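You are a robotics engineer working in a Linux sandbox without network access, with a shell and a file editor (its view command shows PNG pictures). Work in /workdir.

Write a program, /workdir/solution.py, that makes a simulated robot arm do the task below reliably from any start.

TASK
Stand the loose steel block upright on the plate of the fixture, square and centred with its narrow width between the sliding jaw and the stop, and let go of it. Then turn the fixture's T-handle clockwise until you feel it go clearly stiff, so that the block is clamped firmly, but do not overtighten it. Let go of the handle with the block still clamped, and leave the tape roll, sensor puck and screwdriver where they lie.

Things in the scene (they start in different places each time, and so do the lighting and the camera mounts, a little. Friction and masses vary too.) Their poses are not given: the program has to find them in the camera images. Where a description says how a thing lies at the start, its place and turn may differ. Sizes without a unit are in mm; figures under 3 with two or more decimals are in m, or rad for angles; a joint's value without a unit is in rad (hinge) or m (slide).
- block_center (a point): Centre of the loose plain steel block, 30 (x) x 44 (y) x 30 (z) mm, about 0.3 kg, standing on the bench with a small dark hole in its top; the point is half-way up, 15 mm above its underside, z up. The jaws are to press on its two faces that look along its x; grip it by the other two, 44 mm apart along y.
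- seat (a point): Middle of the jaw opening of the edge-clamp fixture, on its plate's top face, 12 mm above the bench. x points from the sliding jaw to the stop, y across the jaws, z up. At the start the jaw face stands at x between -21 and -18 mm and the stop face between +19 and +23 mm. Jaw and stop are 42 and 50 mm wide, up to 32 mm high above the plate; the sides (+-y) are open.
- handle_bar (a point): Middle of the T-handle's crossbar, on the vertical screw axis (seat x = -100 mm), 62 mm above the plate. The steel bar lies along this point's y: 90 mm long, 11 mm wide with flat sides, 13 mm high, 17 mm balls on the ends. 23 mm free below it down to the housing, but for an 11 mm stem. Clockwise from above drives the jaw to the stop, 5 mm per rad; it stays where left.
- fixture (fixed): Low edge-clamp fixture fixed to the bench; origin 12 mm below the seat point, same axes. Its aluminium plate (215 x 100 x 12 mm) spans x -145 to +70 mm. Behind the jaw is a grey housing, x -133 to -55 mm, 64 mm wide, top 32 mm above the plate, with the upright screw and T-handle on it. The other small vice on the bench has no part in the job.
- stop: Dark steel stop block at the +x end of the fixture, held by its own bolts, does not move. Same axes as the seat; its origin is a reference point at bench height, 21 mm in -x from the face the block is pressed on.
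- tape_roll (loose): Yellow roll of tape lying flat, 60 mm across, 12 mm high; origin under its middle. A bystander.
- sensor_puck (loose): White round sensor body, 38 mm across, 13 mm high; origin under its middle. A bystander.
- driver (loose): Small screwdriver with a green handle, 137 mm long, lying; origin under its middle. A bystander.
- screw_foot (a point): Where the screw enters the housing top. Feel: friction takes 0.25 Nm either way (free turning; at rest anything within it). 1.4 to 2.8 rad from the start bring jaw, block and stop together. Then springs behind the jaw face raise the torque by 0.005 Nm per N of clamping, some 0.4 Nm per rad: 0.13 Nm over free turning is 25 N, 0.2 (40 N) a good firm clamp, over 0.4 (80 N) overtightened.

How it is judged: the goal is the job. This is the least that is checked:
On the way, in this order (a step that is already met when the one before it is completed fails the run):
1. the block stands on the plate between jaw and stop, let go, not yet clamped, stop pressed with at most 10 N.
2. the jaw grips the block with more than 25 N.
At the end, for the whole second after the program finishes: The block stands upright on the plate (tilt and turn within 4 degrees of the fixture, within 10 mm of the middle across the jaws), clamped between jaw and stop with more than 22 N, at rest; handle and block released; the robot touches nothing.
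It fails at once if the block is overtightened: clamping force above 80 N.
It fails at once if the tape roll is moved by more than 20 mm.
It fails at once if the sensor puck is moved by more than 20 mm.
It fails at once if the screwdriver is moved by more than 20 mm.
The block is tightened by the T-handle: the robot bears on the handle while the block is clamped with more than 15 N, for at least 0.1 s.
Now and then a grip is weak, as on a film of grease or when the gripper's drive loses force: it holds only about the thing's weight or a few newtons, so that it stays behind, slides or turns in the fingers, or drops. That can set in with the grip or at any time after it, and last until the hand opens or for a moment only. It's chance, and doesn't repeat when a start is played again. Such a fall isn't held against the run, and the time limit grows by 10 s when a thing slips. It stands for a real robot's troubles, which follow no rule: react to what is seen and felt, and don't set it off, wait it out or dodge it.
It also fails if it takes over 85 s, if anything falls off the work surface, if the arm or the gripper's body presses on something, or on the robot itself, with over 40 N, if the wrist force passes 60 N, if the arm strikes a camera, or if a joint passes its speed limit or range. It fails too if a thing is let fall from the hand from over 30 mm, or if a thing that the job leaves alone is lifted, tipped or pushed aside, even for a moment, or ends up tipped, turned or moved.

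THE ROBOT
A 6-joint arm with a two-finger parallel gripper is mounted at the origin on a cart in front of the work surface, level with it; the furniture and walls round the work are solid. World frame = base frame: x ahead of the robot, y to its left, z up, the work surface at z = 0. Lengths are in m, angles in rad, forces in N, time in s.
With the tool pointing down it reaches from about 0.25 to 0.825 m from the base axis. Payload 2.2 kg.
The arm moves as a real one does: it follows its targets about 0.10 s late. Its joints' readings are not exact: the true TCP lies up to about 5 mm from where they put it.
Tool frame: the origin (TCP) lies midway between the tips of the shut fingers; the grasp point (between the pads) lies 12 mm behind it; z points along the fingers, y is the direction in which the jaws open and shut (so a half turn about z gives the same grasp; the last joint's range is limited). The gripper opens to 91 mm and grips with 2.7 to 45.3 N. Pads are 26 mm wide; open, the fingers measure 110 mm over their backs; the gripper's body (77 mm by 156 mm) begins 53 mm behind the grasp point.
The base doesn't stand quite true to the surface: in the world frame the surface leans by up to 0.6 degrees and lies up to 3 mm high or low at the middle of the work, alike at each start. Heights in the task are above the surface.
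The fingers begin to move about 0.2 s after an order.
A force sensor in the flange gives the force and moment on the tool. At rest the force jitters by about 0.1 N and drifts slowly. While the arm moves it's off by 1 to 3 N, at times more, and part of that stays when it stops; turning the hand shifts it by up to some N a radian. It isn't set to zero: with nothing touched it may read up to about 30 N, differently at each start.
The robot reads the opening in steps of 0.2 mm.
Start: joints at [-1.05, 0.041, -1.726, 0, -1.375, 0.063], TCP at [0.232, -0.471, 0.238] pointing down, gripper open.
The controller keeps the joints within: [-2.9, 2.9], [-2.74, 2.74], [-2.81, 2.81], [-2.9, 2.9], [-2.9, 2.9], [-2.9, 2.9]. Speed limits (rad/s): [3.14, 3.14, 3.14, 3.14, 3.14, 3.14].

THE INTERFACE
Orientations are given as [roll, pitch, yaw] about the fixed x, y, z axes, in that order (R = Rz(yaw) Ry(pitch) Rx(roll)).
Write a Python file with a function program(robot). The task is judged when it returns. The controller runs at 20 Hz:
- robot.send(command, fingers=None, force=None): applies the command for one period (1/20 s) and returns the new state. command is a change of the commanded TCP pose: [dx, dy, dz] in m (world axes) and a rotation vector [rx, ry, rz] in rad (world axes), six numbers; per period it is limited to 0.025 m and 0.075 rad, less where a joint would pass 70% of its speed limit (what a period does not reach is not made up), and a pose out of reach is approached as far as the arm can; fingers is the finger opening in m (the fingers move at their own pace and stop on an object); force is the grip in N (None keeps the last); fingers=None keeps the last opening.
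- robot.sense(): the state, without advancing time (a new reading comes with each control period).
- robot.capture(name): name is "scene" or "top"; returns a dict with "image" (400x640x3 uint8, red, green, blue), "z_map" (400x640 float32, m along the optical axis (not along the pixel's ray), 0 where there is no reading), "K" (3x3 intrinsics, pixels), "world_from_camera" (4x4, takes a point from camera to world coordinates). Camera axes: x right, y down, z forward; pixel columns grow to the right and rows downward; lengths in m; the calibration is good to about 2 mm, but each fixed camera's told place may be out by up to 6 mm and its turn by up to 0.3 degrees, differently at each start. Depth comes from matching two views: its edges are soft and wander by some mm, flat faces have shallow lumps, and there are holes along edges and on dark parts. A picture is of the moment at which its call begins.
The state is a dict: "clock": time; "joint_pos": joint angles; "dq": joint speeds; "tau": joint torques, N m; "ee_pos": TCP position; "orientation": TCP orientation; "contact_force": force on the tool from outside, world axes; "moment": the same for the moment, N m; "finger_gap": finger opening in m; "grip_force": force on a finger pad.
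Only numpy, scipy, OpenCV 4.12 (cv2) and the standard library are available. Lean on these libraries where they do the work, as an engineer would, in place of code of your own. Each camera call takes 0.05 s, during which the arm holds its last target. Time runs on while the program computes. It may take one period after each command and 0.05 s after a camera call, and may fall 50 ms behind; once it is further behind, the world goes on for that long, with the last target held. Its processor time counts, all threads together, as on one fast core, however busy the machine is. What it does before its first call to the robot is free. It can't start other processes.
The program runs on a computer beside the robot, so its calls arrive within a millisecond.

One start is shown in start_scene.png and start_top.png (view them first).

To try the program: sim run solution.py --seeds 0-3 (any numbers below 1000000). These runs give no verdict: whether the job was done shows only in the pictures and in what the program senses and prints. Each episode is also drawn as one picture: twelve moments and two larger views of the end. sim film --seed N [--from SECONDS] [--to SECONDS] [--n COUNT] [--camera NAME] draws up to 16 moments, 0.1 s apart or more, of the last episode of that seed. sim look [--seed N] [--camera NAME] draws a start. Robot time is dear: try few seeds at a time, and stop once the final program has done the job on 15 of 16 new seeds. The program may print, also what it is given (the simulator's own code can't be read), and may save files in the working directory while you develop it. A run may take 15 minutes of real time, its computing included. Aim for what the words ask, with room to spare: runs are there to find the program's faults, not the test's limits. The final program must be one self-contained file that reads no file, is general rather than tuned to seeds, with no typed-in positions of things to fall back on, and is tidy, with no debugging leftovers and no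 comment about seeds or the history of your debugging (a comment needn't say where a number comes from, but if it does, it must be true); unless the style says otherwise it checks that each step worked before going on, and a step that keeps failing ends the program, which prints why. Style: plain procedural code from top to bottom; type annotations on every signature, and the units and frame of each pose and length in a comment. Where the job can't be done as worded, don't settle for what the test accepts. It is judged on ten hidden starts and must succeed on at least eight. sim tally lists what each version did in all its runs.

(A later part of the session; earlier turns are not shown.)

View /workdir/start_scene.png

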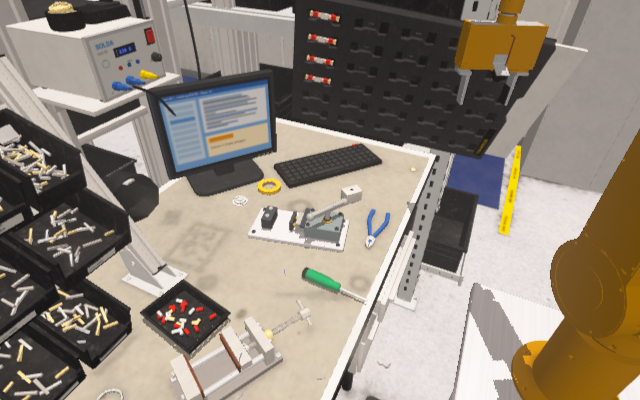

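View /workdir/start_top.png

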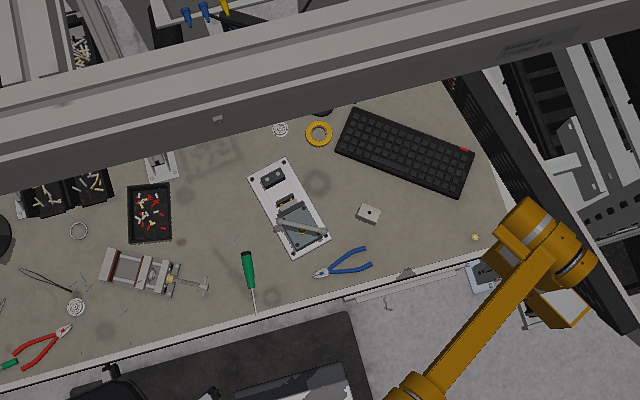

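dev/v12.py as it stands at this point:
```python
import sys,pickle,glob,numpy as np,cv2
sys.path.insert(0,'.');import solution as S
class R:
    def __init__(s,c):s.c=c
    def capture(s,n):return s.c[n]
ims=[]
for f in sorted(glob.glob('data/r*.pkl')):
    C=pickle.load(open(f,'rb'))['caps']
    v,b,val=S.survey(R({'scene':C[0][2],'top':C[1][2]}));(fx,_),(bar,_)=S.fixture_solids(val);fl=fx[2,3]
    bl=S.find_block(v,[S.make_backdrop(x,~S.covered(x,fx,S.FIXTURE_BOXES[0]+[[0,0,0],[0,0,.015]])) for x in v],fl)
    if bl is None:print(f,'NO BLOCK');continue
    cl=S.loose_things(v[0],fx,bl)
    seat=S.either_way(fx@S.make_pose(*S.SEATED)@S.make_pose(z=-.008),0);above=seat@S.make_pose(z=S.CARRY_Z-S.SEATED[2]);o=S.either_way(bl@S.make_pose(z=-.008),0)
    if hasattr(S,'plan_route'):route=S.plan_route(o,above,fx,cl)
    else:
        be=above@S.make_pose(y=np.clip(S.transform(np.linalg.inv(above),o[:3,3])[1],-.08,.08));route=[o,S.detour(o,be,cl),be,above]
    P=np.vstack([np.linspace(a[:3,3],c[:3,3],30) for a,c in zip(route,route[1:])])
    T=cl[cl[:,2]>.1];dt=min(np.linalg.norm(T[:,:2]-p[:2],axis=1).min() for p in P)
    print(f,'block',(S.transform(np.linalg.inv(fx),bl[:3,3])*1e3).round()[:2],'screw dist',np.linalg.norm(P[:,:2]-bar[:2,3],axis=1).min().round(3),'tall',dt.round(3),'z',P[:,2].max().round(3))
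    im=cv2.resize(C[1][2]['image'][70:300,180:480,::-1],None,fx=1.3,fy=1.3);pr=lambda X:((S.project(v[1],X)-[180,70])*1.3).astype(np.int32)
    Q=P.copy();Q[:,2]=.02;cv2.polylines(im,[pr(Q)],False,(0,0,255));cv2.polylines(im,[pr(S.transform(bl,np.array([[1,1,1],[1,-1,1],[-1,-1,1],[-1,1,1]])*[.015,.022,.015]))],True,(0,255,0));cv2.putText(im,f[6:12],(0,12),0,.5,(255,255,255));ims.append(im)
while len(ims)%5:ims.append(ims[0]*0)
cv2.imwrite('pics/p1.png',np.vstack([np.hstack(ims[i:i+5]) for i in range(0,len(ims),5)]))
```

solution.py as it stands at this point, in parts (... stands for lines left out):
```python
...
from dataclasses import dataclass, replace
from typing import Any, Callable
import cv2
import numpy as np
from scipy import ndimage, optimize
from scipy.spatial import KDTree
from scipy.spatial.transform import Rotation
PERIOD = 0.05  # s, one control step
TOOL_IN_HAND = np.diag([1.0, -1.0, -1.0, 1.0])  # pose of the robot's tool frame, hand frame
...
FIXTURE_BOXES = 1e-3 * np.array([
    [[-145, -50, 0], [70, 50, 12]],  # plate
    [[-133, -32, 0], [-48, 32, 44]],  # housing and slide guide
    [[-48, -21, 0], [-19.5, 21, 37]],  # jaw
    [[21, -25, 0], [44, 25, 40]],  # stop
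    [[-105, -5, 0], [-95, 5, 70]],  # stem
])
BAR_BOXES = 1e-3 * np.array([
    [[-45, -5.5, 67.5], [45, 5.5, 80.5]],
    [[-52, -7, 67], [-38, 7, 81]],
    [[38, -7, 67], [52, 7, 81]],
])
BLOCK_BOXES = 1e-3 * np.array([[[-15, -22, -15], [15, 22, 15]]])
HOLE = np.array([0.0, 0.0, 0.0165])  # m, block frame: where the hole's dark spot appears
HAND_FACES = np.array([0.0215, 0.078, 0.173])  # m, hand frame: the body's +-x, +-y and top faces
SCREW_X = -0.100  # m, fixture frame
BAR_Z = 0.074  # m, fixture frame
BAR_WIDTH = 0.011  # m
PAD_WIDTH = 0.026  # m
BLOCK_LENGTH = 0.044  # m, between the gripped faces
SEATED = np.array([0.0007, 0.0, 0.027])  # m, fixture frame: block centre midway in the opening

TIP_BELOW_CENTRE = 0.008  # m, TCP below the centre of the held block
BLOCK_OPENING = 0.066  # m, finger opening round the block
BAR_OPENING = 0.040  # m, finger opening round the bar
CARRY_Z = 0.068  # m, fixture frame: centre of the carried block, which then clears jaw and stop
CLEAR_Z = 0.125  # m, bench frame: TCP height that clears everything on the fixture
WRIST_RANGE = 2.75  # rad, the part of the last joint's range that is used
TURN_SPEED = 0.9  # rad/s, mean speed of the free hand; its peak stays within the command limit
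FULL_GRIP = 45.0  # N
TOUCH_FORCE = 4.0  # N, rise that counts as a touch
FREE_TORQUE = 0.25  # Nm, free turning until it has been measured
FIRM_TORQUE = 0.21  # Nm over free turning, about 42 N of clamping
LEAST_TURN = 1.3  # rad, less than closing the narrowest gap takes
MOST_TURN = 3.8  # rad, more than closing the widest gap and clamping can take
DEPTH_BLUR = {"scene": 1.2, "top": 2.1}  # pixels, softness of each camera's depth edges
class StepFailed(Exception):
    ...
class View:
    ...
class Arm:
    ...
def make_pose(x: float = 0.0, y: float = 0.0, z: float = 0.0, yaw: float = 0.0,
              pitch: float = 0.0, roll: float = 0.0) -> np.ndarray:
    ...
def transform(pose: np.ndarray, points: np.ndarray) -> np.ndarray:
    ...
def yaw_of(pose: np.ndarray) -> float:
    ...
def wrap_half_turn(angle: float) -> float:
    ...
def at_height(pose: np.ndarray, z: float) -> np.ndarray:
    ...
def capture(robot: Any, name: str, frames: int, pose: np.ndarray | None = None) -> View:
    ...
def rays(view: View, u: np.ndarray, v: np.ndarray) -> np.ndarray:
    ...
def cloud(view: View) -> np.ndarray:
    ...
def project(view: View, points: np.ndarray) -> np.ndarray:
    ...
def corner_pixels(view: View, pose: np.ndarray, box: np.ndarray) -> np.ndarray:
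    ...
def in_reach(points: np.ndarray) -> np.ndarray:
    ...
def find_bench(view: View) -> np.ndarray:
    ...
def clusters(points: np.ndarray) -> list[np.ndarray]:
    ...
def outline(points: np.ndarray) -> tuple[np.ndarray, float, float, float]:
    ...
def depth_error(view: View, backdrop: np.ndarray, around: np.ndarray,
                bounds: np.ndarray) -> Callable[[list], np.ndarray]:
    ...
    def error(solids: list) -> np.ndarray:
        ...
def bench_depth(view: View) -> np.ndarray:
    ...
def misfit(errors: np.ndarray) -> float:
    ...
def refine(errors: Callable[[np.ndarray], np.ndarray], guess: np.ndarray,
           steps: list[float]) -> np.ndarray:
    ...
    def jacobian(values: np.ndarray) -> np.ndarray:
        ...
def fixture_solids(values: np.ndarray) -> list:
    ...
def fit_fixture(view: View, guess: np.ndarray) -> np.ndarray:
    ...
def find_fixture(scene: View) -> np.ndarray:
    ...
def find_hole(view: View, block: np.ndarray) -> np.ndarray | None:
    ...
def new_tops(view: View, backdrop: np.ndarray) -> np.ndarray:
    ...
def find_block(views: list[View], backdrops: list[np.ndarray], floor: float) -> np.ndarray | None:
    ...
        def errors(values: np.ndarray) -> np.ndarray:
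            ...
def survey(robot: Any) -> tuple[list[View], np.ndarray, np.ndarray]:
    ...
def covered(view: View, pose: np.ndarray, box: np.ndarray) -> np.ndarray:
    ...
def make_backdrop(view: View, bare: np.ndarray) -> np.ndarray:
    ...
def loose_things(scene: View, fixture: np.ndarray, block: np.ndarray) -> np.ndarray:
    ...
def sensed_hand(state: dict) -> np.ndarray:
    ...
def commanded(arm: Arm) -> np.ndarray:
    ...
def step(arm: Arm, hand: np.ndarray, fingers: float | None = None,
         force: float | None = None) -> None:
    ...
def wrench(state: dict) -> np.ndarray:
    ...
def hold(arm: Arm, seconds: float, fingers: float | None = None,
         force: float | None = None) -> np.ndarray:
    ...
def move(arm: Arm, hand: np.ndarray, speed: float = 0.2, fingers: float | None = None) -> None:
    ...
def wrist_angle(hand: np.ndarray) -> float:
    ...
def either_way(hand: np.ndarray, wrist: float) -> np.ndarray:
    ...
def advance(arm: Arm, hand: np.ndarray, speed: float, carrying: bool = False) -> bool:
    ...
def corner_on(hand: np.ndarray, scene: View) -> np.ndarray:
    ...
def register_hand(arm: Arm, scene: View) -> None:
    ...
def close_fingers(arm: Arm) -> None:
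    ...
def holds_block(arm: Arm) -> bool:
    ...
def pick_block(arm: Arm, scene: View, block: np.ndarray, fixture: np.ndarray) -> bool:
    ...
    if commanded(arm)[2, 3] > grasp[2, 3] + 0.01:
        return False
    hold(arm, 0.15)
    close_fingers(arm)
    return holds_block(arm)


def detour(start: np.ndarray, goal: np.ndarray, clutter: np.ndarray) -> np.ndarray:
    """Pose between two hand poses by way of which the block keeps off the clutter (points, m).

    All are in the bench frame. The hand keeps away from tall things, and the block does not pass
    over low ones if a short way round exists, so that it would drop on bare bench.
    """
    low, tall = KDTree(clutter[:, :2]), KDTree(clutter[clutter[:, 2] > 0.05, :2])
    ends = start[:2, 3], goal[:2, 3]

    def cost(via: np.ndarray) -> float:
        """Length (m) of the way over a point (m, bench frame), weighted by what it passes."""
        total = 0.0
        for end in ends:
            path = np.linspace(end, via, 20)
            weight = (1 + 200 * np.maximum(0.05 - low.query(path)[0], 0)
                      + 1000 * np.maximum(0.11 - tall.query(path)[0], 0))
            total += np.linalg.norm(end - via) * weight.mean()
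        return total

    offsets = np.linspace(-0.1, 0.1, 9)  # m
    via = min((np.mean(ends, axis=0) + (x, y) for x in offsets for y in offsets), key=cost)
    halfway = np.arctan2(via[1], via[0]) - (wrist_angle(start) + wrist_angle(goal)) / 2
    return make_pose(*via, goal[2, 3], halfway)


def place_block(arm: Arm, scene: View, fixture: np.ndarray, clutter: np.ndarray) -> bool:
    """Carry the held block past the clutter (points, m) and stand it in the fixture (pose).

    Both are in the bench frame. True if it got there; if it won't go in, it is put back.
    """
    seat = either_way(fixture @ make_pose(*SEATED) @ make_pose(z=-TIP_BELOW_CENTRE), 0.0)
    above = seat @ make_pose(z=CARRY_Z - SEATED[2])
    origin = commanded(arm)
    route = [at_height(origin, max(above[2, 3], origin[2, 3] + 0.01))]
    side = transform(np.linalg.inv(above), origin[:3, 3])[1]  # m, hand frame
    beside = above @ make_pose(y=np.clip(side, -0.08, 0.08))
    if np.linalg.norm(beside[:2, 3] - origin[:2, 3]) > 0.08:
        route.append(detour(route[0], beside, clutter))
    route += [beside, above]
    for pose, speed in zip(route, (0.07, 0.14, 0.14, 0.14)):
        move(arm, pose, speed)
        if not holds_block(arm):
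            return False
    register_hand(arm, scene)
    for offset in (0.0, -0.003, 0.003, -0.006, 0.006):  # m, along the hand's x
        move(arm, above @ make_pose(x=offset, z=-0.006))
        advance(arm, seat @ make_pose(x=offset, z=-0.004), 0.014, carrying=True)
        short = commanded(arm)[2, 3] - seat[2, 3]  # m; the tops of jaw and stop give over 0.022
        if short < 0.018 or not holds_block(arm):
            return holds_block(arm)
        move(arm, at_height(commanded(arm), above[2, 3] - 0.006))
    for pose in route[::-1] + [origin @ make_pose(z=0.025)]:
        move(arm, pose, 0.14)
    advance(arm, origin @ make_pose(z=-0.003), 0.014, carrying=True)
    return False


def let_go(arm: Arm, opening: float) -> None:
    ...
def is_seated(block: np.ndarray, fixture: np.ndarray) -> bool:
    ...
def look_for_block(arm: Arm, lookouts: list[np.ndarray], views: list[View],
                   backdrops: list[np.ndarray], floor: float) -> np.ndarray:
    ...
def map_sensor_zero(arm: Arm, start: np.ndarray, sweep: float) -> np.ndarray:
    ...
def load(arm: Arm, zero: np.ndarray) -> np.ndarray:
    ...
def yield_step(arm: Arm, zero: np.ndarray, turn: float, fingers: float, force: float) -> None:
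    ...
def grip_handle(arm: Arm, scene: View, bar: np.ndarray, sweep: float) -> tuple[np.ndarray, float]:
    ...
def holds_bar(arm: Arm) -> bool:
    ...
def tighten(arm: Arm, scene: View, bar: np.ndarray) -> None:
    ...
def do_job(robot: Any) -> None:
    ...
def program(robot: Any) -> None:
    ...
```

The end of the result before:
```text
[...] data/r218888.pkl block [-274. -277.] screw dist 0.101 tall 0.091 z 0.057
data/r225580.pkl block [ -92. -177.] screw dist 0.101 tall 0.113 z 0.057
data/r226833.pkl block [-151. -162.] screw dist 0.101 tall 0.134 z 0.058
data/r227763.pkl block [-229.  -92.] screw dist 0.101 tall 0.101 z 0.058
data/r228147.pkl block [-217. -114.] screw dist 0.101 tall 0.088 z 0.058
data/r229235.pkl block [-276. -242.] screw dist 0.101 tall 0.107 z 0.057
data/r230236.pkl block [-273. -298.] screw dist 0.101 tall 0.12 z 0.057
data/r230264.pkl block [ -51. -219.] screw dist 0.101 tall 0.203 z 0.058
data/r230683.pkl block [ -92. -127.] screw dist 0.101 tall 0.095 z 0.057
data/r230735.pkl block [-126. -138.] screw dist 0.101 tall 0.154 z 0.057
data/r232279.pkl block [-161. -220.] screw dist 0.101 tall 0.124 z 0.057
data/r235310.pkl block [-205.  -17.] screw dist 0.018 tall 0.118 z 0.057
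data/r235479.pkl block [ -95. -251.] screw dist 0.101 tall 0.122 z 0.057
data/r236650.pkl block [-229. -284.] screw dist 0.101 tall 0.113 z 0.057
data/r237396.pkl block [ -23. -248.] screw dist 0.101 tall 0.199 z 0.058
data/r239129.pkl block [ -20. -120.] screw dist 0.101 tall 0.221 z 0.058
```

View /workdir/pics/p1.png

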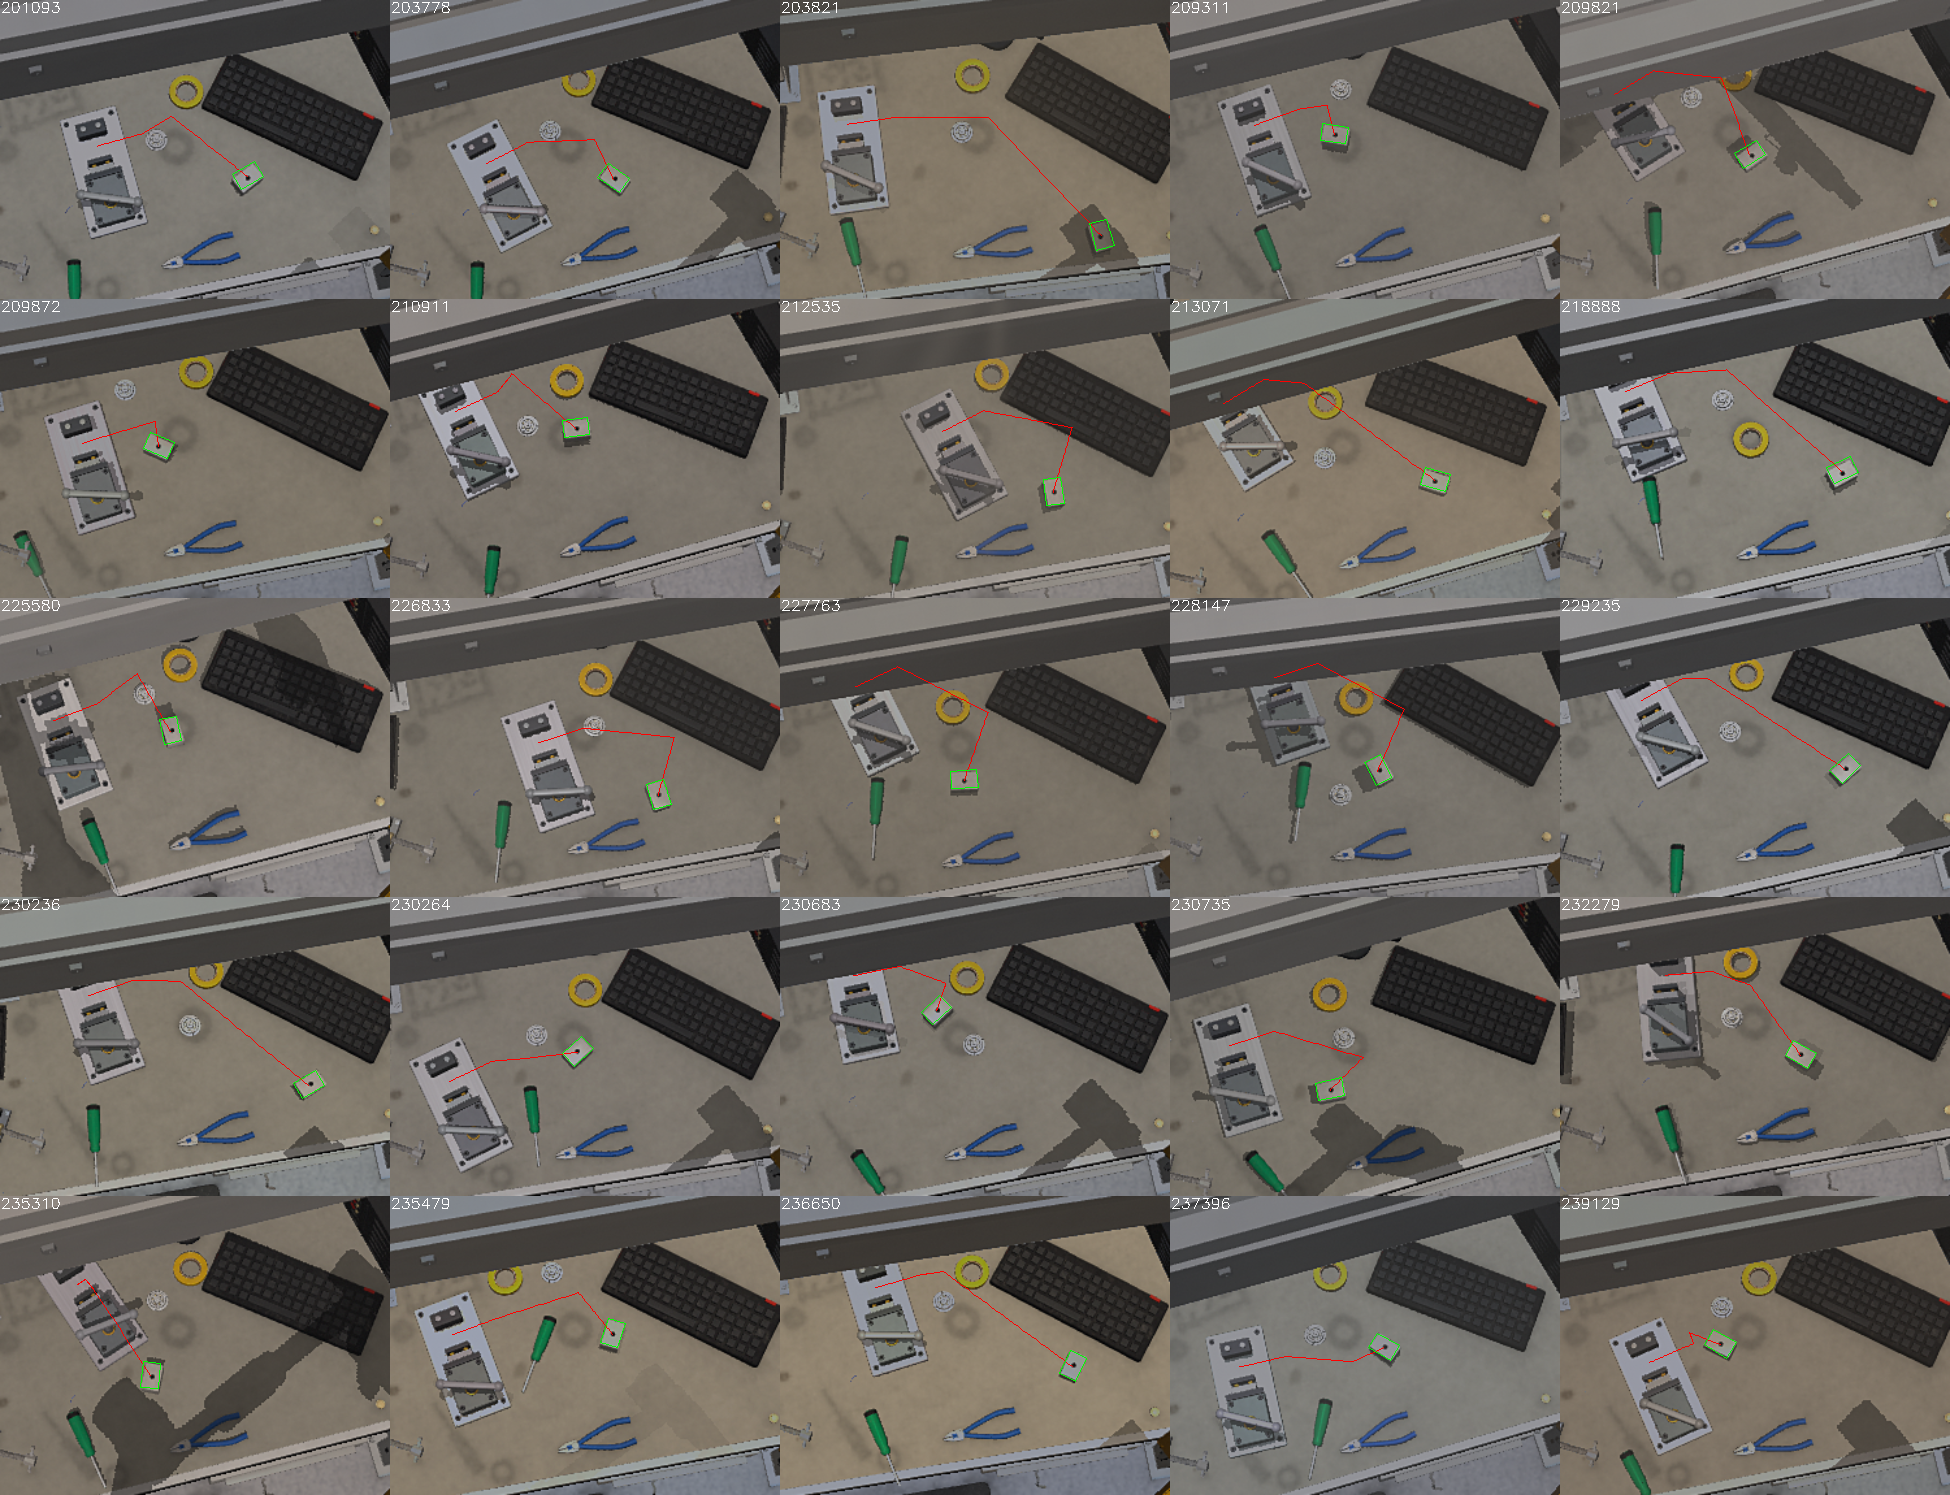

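```bash
cd /workdir; python3 - <<'E'
s=open('solution.py').read()
def between(a,b,new):
    global s
    i=s.index(a);j=s.index(b,i);s=s[:i]+new+s[j:]
def rep(a,b):
    global s
    assert a in s,a
    s=s.replace(a,b)
rep("WRIST_RANGE = ","HANDLE_BERTH = 0.098  # m, least distance of the TCP from the screw axis while carrying low\nWRIST_RANGE = ")
between("def detour","def place_block",'''def plan_route(origin: np.ndarray, above: np.ndarray, fixture: np.ndarray,
               clutter: np.ndarray) -> list[np.ndarray]:
    """Hand poses that take the block from origin to above the seat, past the clutter (points, m).

    All are in the bench frame. The route stays low and enters the opening from a side; where it
    can, it keeps off loose things, so that a dropped block lands upright on bare bench. If every
    low route comes too near the handle, it goes over the top.
    """
    lifted = at_height(origin, above[2, 3])
    x, y, _ = transform(np.linalg.inv(fixture), origin[:3, 3])  # m, fixture frame
    if abs(x) < 0.01 and abs(y) < 0.1:
        return [lifted, above]
    screw = (fixture @ make_pose(x=SCREW_X))[:2, 3]  # m, bench frame
    low, tall = KDTree(clutter[:, :2]), KDTree(clutter[clutter[:, 2] > 0.09, :2])
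    beside = make_pose(*fixture[:3, 1] * np.copysign(0.08, y)) @ above
    ends = origin[:2, 3], beside[:2, 3]

    def cost(via: np.ndarray) -> float:
        """Length (m) of the way over a point (m, bench frame), weighted by what it passes."""
        total = 0.0
        for end in ends:
            path = np.linspace(end, via, 30)
            if np.linalg.norm(path - screw, axis=1).min() < HANDLE_BERTH:
                return np.inf
            weight = (1 + 200 * np.maximum(0.045 - low.query(path)[0], 0)
                      + 2000 * np.maximum(0.13 - tall.query(path)[0], 0))
            total += np.linalg.norm(end - via) * weight.mean()
        return total

    offsets = np.linspace(-0.1, 0.1, 9)  # m
    via = min((np.mean(ends, axis=0) + (dx, dy) for dx in offsets for dy in offsets), key=cost)
    if np.isinf(cost(via)):
        return [at_height(origin, CLEAR_Z), at_height(above, CLEAR_Z), above]
    halfway = np.arctan2(via[1], via[0]) - (wrist_angle(origin) + wrist_angle(above)) / 2  # rad
    return [lifted, make_pose(*via, above[2, 3], halfway), beside, above]


''')
between("    route = [at_height(origin, max(","        if not holds_block(arm):\n            return False\n    register","""    route = plan_route(origin, above, fixture, clutter)
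    for pose in route:
        move(arm, pose, 0.07 if pose is route[0] else 0.14)
""")
open('solution.py','w').write(s)
s=open('dev/v12.py').read()
s=s.replace("    print(f,'block'","""    from scipy.spatial.transform import Rotation as Ro,Slerp
    bx=9
    for a,c in zip(route,route[1:]):
        for t in np.linspace(0,1,10):
            H=np.eye(4);H[:3,:3]=Slerp([0,1],Ro.from_matrix([a[:3,:3],c[:3,:3]]))(t).as_matrix();H[:3,3]=a[:3,3]*(1-t)+c[:3,3]*t
            bx=min(bx,np.linalg.norm(np.maximum(abs(S.transform(np.linalg.inv(H),T)-[-.017,0,.12])-[.039,.078,.055],0),axis=1).min())
    print('body',bx.round(3),end=' ')
    print(f,'block'""")
open('dev/v12.py','w').write(s)
E
awk 'length>100' solution.py; OPENBLAS_NUM_THREADS=1 python3 dev/v12.py
```

View /workdir/pics/p1.png

```text
body 0.108 data/r201093.pkl block [-121. -231.] screw dist 0.101 tall 0.166 z 0.057
body 0.128 data/r203778.pkl block [-125. -179.] screw dist 0.101 tall 0.185 z 0.057
body 0.032 data/r203821.pkl block [-247. -386.] screw dist 0.101 tall 0.102 z 0.058
body 0.081 data/r209311.pkl block [ -64. -121.] screw dist 0.101 tall 0.139 z 0.057
body 0.049 data/r209821.pkl block [-216. -141.] screw dist 0.101 tall 0.111 z 0.057
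body 0.144 data/r209872.pkl block [ -43. -122.] screw dist 0.101 tall 0.194 z 0.057
body 0.075 data/r210911.pkl block [-119. -173.] screw dist 0.101 tall 0.133 z 0.057
body 0.06 data/r212535.pkl block [-181. -117.] screw dist 0.101 tall 0.133 z 0.058
body 0.042 data/r213071.pkl block [-307. -231.] screw dist 0.101 tall 0.099 z 0.057
body 0.06 data/r218888.pkl block [-274. -277.] screw dist 0.101 tall 0.1 z 0.057
body 0.089 data/r225580.pkl block [ -92. -177.] screw dist 0.101 tall 0.146 z 0.057
body 0.111 data/r226833.pkl block [-151. -162.] screw dist 0.101 tall 0.164 z 0.058
body 0.026 data/r227763.pkl block [-229.  -92.] screw dist 0.1 tall 0.101 z 0.058
body 0.016 data/r228147.pkl block [-217. -114.] screw dist 0.099 tall 0.088 z 0.058
body 0.049 data/r229235.pkl block [-276. -242.] screw dist 0.101 tall 0.123 z 0.057
body 0.056 data/r230236.pkl block [-273. -298.] screw dist 0.101 tall 0.133 z 0.057
body 0.123 data/r230264.pkl block [ -51. -219.] screw dist 0.101 tall 0.203 z 0.058
body 0.044 data/r230683.pkl block [ -92. -127.] screw dist 0.101 tall 0.095 z 0.057
body 0.093 data/r230735.pkl block [-126. -138.] screw dist 0.101 tall 0.154 z 0.057
body 0.072 data/r232279.pkl block [-161. -220.] screw dist 0.101 tall 0.131 z 0.057
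body 0.026 data/r235310.pkl block [-205.  -17.] screw dist 0.098 tall 0.1 z 0.057
body 0.056 data/r235479.pkl block [ -95. -251.] screw dist 0.101 tall 0.136 z 0.057
body 0.068 data/r236650.pkl block [-229. -284.] screw dist 0.101 tall 0.128 z 0.057
body 0.144 data/r237396.pkl block [ -23. -248.] screw dist 0.101 tall 0.199 z 0.058
body 0.164 data/r239129.pkl block [ -20. -120.] screw dist 0.101 tall 0.221 z 0.058
```

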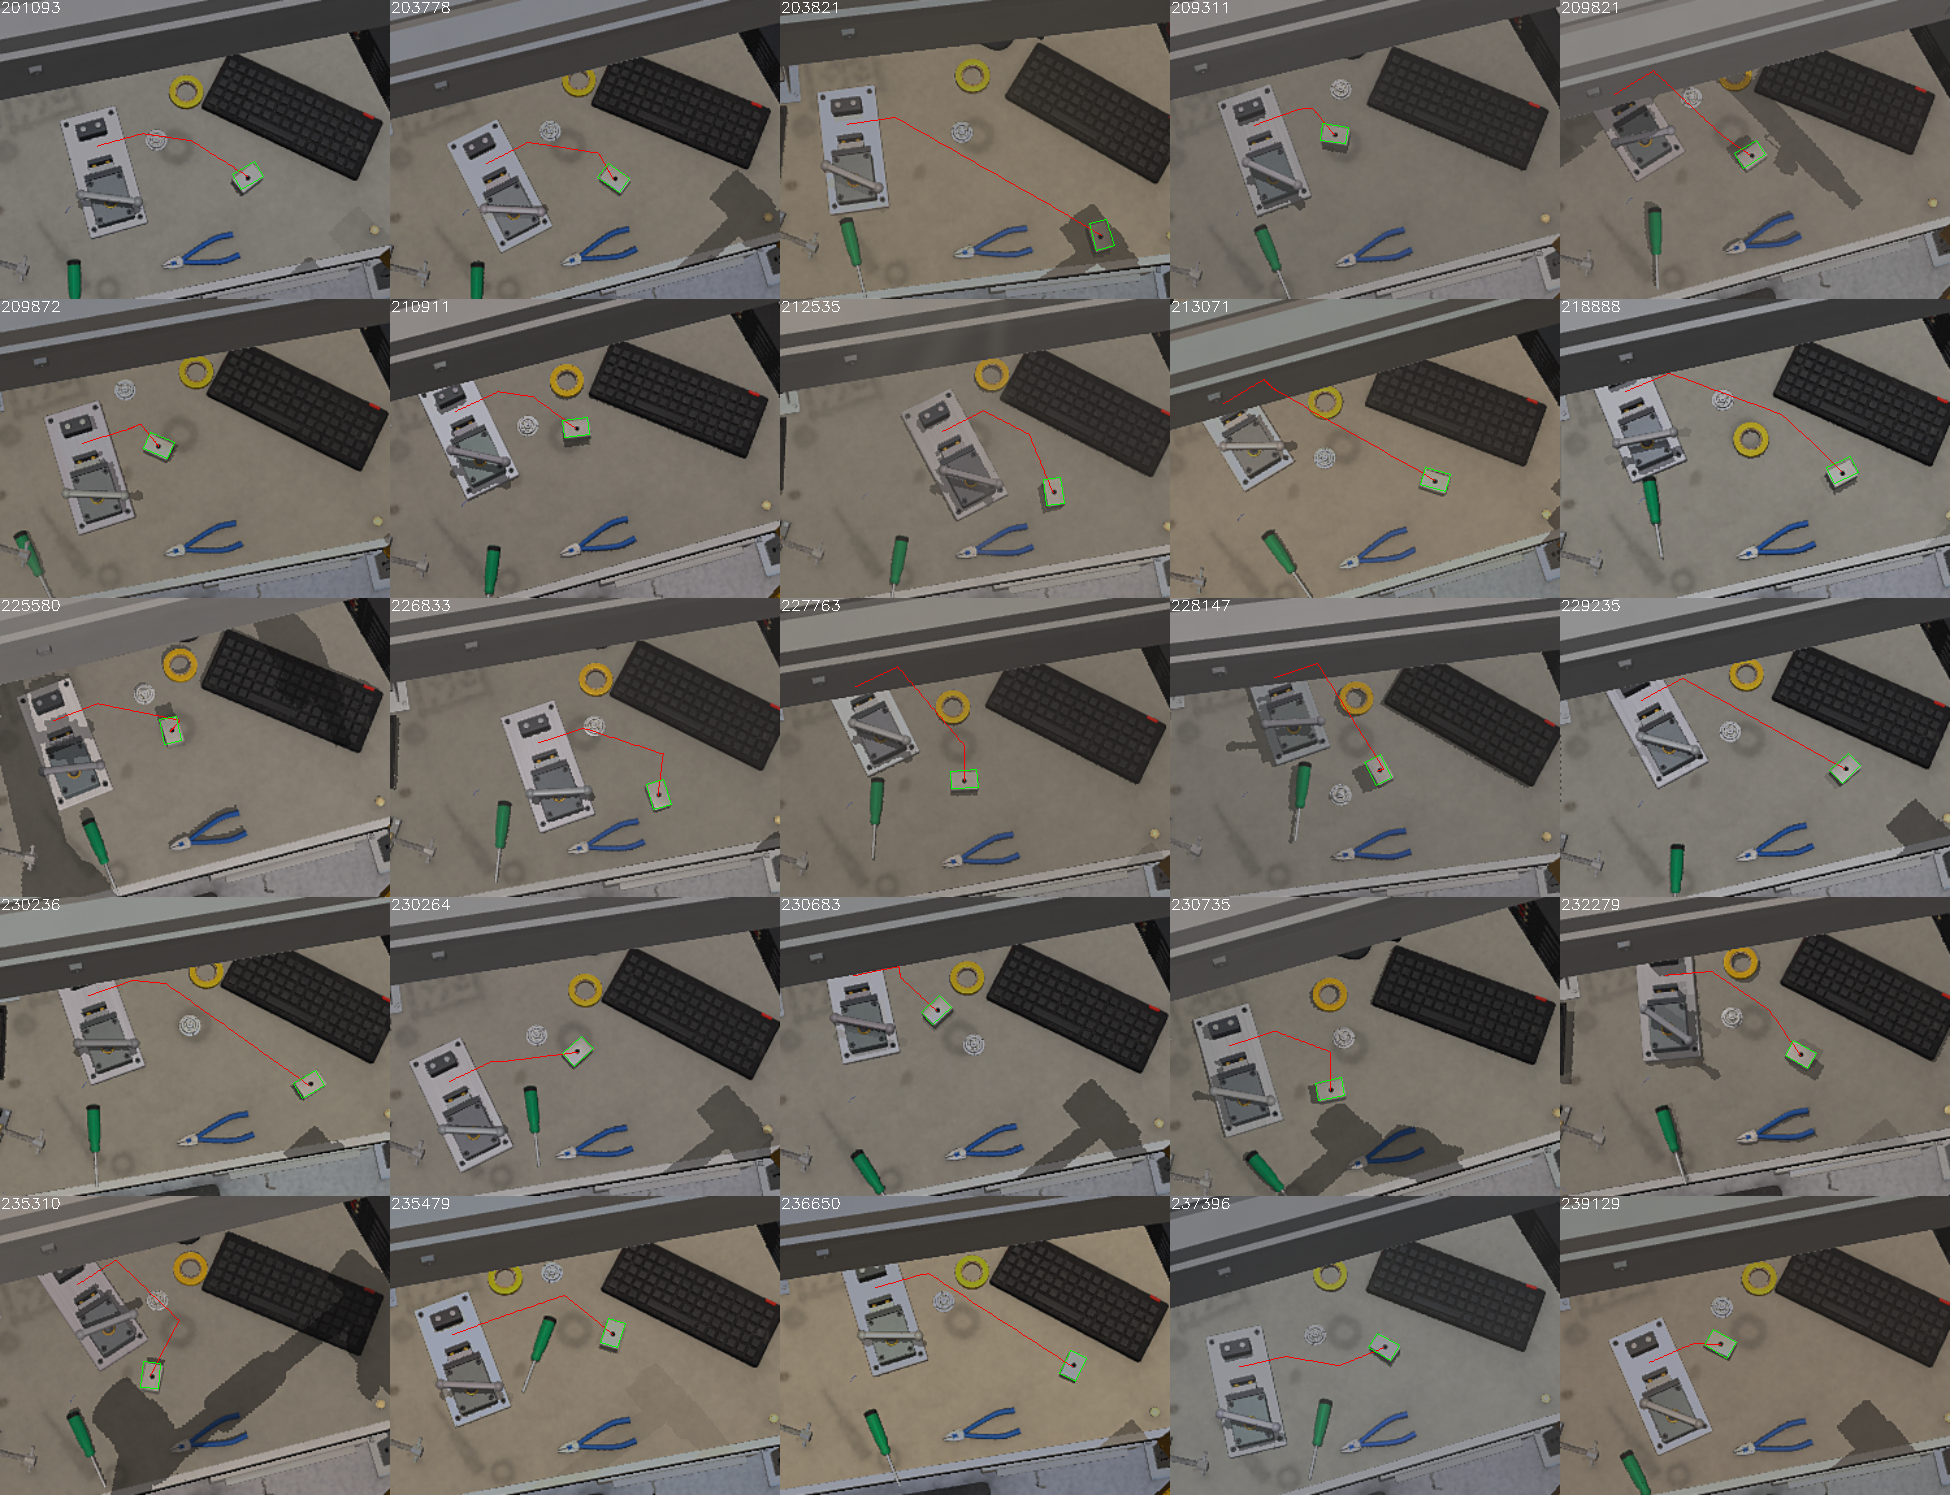

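```bash
cd /workdir; python3 - <<'E'
s=open('solution.py').read()
a='''    beside = make_pose(*fixture[:3, 1] * np.copysign(0.08, y)) @ above
'''
assert a in s
s=s.replace(a,'''    for run_in in (0.08, 0.06, 0.04):  # m, the longest that keeps the hand off tall things
        beside = make_pose(*fixture[:3, 1] * np.copysign(run_in, y)) @ above
        if tall.query(beside[:2, 3])[0] > 0.125:
            break
''')
open('solution.py','w').write(s)
E
OPENBLAS_NUM_THREADS=1 python3 dev/v12.py | sort | head -8; ls -tr data/r* | awk '{print 298+NR, $1}' | grep '203821\|228147\|227763\|230683'
```

```text
body 0.032 data/r203821.pkl block [-247. -386.] screw dist 0.101 tall 0.102 z 0.058
body 0.046 data/r228147.pkl block [-217. -114.] screw dist 0.099 tall 0.116 z 0.058
body 0.047 data/r230683.pkl block [ -92. -127.] screw dist 0.098 tall 0.095 z 0.057
body 0.051 data/r229235.pkl block [-276. -242.] screw dist 0.101 tall 0.123 z 0.057
body 0.052 data/r227763.pkl block [-229.  -92.] screw dist 0.101 tall 0.104 z 0.058
body 0.056 data/r230236.pkl block [-273. -298.] screw dist 0.101 tall 0.133 z 0.057
body 0.056 data/r235479.pkl block [ -95. -251.] screw dist 0.101 tall 0.136 z 0.057
body 0.06 data/r212535.pkl block [-181. -117.] screw dist 0.101 tall 0.133 z 0.058
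306 data/r227763.pkl
311 data/r228147.pkl
319 data/r230683.pkl
322 data/r203821.pkl
```

```bash
cd /workdir; for s in 203 311 322; do sim run solution.py --seeds $s | grep -v 'drawn\|printed\|^1 run'; done
(cat solution.py; echo "HANDLE_BERTH=0.3") > dev/j.py; sim run dev/j.py --seeds 203 | grep -v 'drawn\|printed\|^1 run'
```

```text
seed 203: ran (41.18 s, 1.07 s of it while the program computed)
  peaks (forces smoothed over 0.04 s; joint_speed as a share of its limit): {'wrist_N': 15.03, 'joint_speed': 0.45}
    handle firm after 2.92 rad, 0.21 Nm over free turning
    block clamped upright, -0.6 mm from the middle across the jaws
seed 311: ran (40.11 s, 0.91 s of it while the program computed)
  peaks (forces smoothed over 0.04 s; joint_speed as a share of its limit): {'wrist_N': 17.31, 'joint_speed': 0.45}
    handle firm after 3.13 rad, 0.21 Nm over free turning
    block clamped upright, +0.9 mm from the middle across the jaws
seed 322: ran (39.42 s, 0.77 s of it while the program computed)
  peaks (forces smoothed over 0.04 s; joint_speed as a share of its limit): {'wrist_N': 16.52, 'joint_speed': 0.45}
    handle firm after 2.39 rad, 0.22 Nm over free turning
    block clamped upright, -0.7 mm from the middle across the jaws
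seed 203: ran (40.88 s, 0.82 s of it while the program computed)
  peaks (forces smoothed over 0.04 s; joint_speed as a share of its limit): {'wrist_N': 15.76, 'joint_speed': 0.45}
    handle firm after 2.92 rad, 0.21 Nm over free turning
    block clamped upright, -0.8 mm from the middle across the jaws
```

```bash
cd /workdir; awk 'length>100' solution.py; grep -n -i 'dbg\|seed\|LOG\b' solution.py; sim run solution.py --seeds 400-415 | grep -v 'drawn\|printed'; sim tally | tail -3; ls -t pics | head -3
```

```text
seed 400: ran (40.55 s, 0.8 s of it while the program computed)
  peaks (forces smoothed over 0.04 s; joint_speed as a share of its limit): {'wrist_N': 17.44, 'joint_speed': 0.45}
    handle firm after 2.64 rad, 0.21 Nm over free turning
    block clamped upright, -0.8 mm from the middle across the jaws
seed 401: ran (40.18 s, 1.03 s of it while the program computed)
  peaks (forces smoothed over 0.04 s; joint_speed as a share of its limit): {'wrist_N': 14.14, 'joint_speed': 0.44}
    handle firm after 2.48 rad, 0.21 Nm over free turning
    block clamped upright, -1.1 mm from the middle across the jaws
seed 402: ran (37.98 s, 0.88 s of it while the program computed)
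  peaks (forces smoothed over 0.04 s; joint_speed as a share of its limit): {'wrist_N': 21.76, 'joint_speed': 0.45}
    handle firm after 2.06 rad, 0.22 Nm over free turning
    block clamped upright, -1.0 mm from the middle across the jaws
seed 403: ran (38.58 s, 0.92 s of it while the program computed)
  peaks (forces smoothed over 0.04 s; joint_speed as a share of its limit): {'wrist_N': 15.49, 'joint_speed': 0.44}
    handle firm after 2.43 rad, 0.22 Nm over free turning
    block clamped upright, -0.5 mm from the middle across the jaws
seed 404: ran (39.77 s, 1.07 s of it while the program computed)
  peaks (forces smoothed over 0.04 s; joint_speed as a share of its limit): {'wrist_N': 20.15, 'joint_speed': 0.45}
    handle firm after 2.63 rad, 0.22 Nm over free turning
    block clamped upright, -0.9 mm from the middle across the jaws
seed 405: ran (40.22 s, 0.87 s of it while the program computed)
  peaks (forces smoothed over 0.04 s; joint_speed as a share of its limit): {'wrist_N': 13.43, 'joint_speed': 0.45}
    handle firm after 2.59 rad, 0.22 Nm over free turning
    block clamped upright, -0.0 mm from the middle across the jaws
seed 406: ran (39.28 s, 0.83 s of it while the program computed)
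  peaks (forces smoothed over 0.04 s; joint_speed as a share of its limit): {'wrist_N': 17.96, 'joint_speed': 0.45}
    handle firm after 2.67 rad, 0.21 Nm over free turning
    block clamped upright, -1.1 mm from the middle across the jaws
seed 407: ran (40.71 s, 0.96 s of it while the program computed)
  peaks (forces smoothed over 0.04 s; joint_speed as a share of its limit): {'wrist_N': 14.93, 'joint_speed': 0.45}
    handle firm after 2.80 rad, 0.22 Nm over free turning
    block clamped upright, -0.7 mm from the middle across the jaws
seed 408: ran (39.27 s, 0.92 s of it while the program computed)
  peaks (forces smoothed over 0.04 s; joint_speed as a share of its limit): {'wrist_N': 20.79, 'joint_speed': 0.44}
    handle firm after 2.81 rad, 0.21 Nm over free turning
    block clamped upright, -0.5 mm from the middle across the jaws
seed 409: ran (39.35 s, 0.8 s of it while the program computed)
  peaks (forces smoothed over 0.04 s; joint_speed as a share of its limit): {'wrist_N': 17.23, 'joint_speed': 0.45}
    handle firm after 2.50 rad, 0.21 Nm over free turning
    block clamped upright, -0.5 mm from the middle across the jaws
seed 410: ran (39.79 s, 0.79 s of it while the program computed)
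  peaks (forces smoothed over 0.04 s; joint_speed as a share of its limit): {'wrist_N': 19.03, 'joint_speed': 0.45}
    handle firm after 2.80 rad, 0.21 Nm over free turning
    block clamped upright, -1.6 mm from the middle across the jaws
seed 411: ran (39.96 s, 0.86 s of it while the program computed)
  peaks (forces smoothed over 0.04 s; joint_speed as a share of its limit): {'wrist_N': 16.29, 'joint_speed': 0.44}
    handle firm after 2.29 rad, 0.21 Nm over free turning
    block clamped upright, -0.5 mm from the middle across the jaws
seed 412: ran (39.52 s, 0.97 s of it while the program computed)
  peaks (forces smoothed over 0.04 s; joint_speed as a share of its limit): {'wrist_N': 18.49, 'joint_speed': 0.44}
    handle firm after 2.92 rad, 0.21 Nm over free turning
    block clamped upright, -0.6 mm from the middle across the jaws
seed 413: ran (38.47 s, 0.97 s of it while the program computed)
  peaks (forces smoothed over 0.04 s; joint_speed as a share of its limit): {'wrist_N': 13.87, 'joint_speed': 0.44}
    handle firm after 2.55 rad, 0.21 Nm over free turning
    block clamped upright, -0.5 mm from the middle across the jaws
seed 414: ran (38.96 s, 0.86 s of it while the program computed)
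  peaks (forces smoothed over 0.04 s; joint_speed as a share of its limit): {'wrist_N': 12.7, 'joint_speed': 0.45}
    handle firm after 2.72 rad, 0.22 Nm over free turning
    block clamped upright, -1.6 mm from the middle across the jaws
seed 415: ran (51.13 s, 1.52 s of it while the program computed)
  peaks (forces smoothed over 0.04 s; joint_speed as a share of its limit): {'wrist_N': 21.08, 'joint_speed': 0.44}
    the block did not reach its seat in the fingers
    the block does not stand square and centred in the opening
    handle firm after 2.99 rad, 0.22 Nm over free turning
    block clamped upright, -0.7 mm from the middle across the jaws
16 run
version 19, dev/j.py: 25 runs, on seeds 203,300-323; peak wrist force 0 N, highest fall 0 mm, largest shift of a thing to be left alone 0 mm
version 20, solution.py as it stands: 19 runs, on seeds 203,311,322,400-415; peak wrist force 22 N, highest fall 0 mm, largest shift of a thing to be left alone 0 mm
version 21, dev/j.py: 1 runs, on seeds 203; peak wrist force 16 N, highest fall 0 mm, largest shift of a thing to be left alone 0 mm
film_102_415.png
film_102_414.png
film_102_413.png
```

View /workdir/pics/film_102_415.png

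```bash
cd /workdir; sim tally; python3 - <<'E'
import ast
t=ast.parse(open('solution.py').read())
print('unannotated:',[f.name for f in ast.walk(t) if isinstance(f,ast.FunctionDef) and (f.returns is None or any(a.annotation is None for a in f.args.args))])
E
grep -n -i 'dbg\|seed\|open(' solution.py; wc -l solution.py
```

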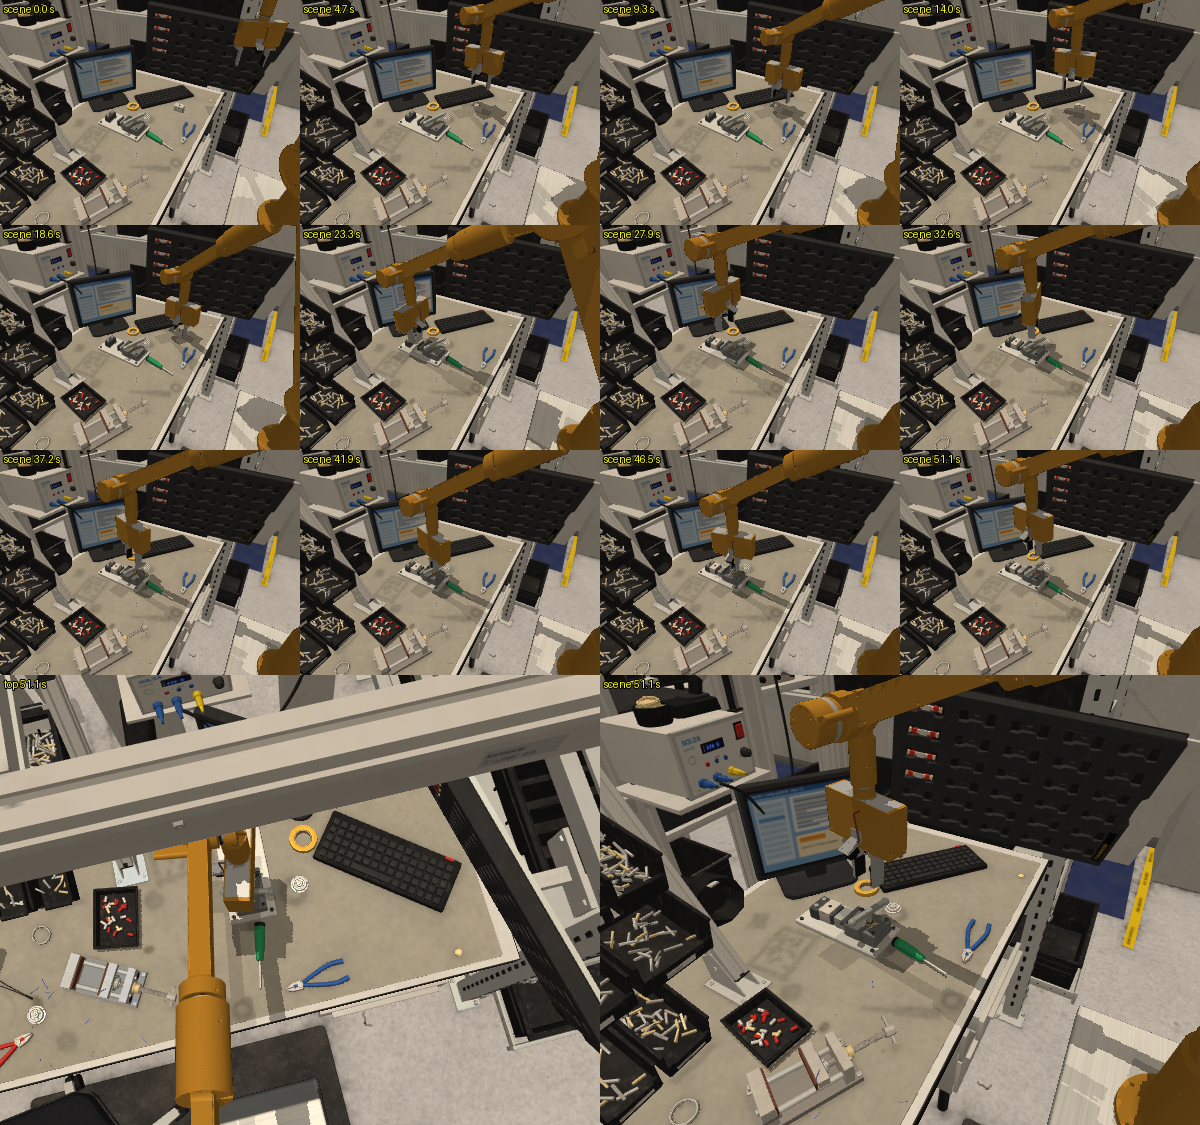

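```text
versions 1-9: 23 runs
version 10, dev/i16.py: 1 runs, on seeds 16; peak wrist force 4 N, highest fall 28 mm, largest shift of a thing to be left alone 0 mm
version 11, dev/i17.py: 1 runs, on seeds 17; peak wrist force 18 N, highest fall 23 mm, largest shift of a thing to be left alone 0 mm
version 12, dev/i18.py: 1 runs, on seeds 18; peak wrist force 16 N, highest fall 20 mm, largest shift of a thing to be left alone 0 mm
version 13, dev/i18.py: 2 runs, on seeds 18; peak wrist force 12 N, highest fall 28 mm, largest shift of a thing to be left alone 0 mm
version 14, dev/i16.py: 1 runs, on seeds 16; peak wrist force 22 N, highest fall 27 mm, largest shift of a thing to be left alone 0 mm
version 15, dev/j.py: 1 runs, on seeds 19; peak wrist force 20 N, highest fall 0 mm, largest shift of a thing to be left alone 0 mm
version 16, solution.py: 16 runs, on seeds 100-115; peak wrist force 22 N, highest fall 0 mm, largest shift of a thing to be left alone 0 mm
version 17, dev/j.py: 2 runs, on seeds 103,110; peak wrist force 7 N, highest fall 0 mm, largest shift of a thing to be left alone 0 mm
version 18, solution.py: 9 runs, on seeds 110,200-207; peak wrist force 65 N, highest fall 0 mm, largest shift of a thing to be left alone 0 mm
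version 19, dev/j.py: 25 runs, on seeds 203,300-323; peak wrist force 0 N, highest fall 0 mm, largest shift of a thing to be left alone 0 mm
version 20, solution.py as it stands: 19 runs, on seeds 203,311,322,400-415; peak wrist force 22 N, highest fall 0 mm, largest shift of a thing to be left alone 0 mm
version 21, dev/j.py: 1 runs, on seeds 203; peak wrist force 16 N, highest fall 0 mm, largest shift of a thing to be left alone 0 mm
unannotated: []
793 solution.py
```

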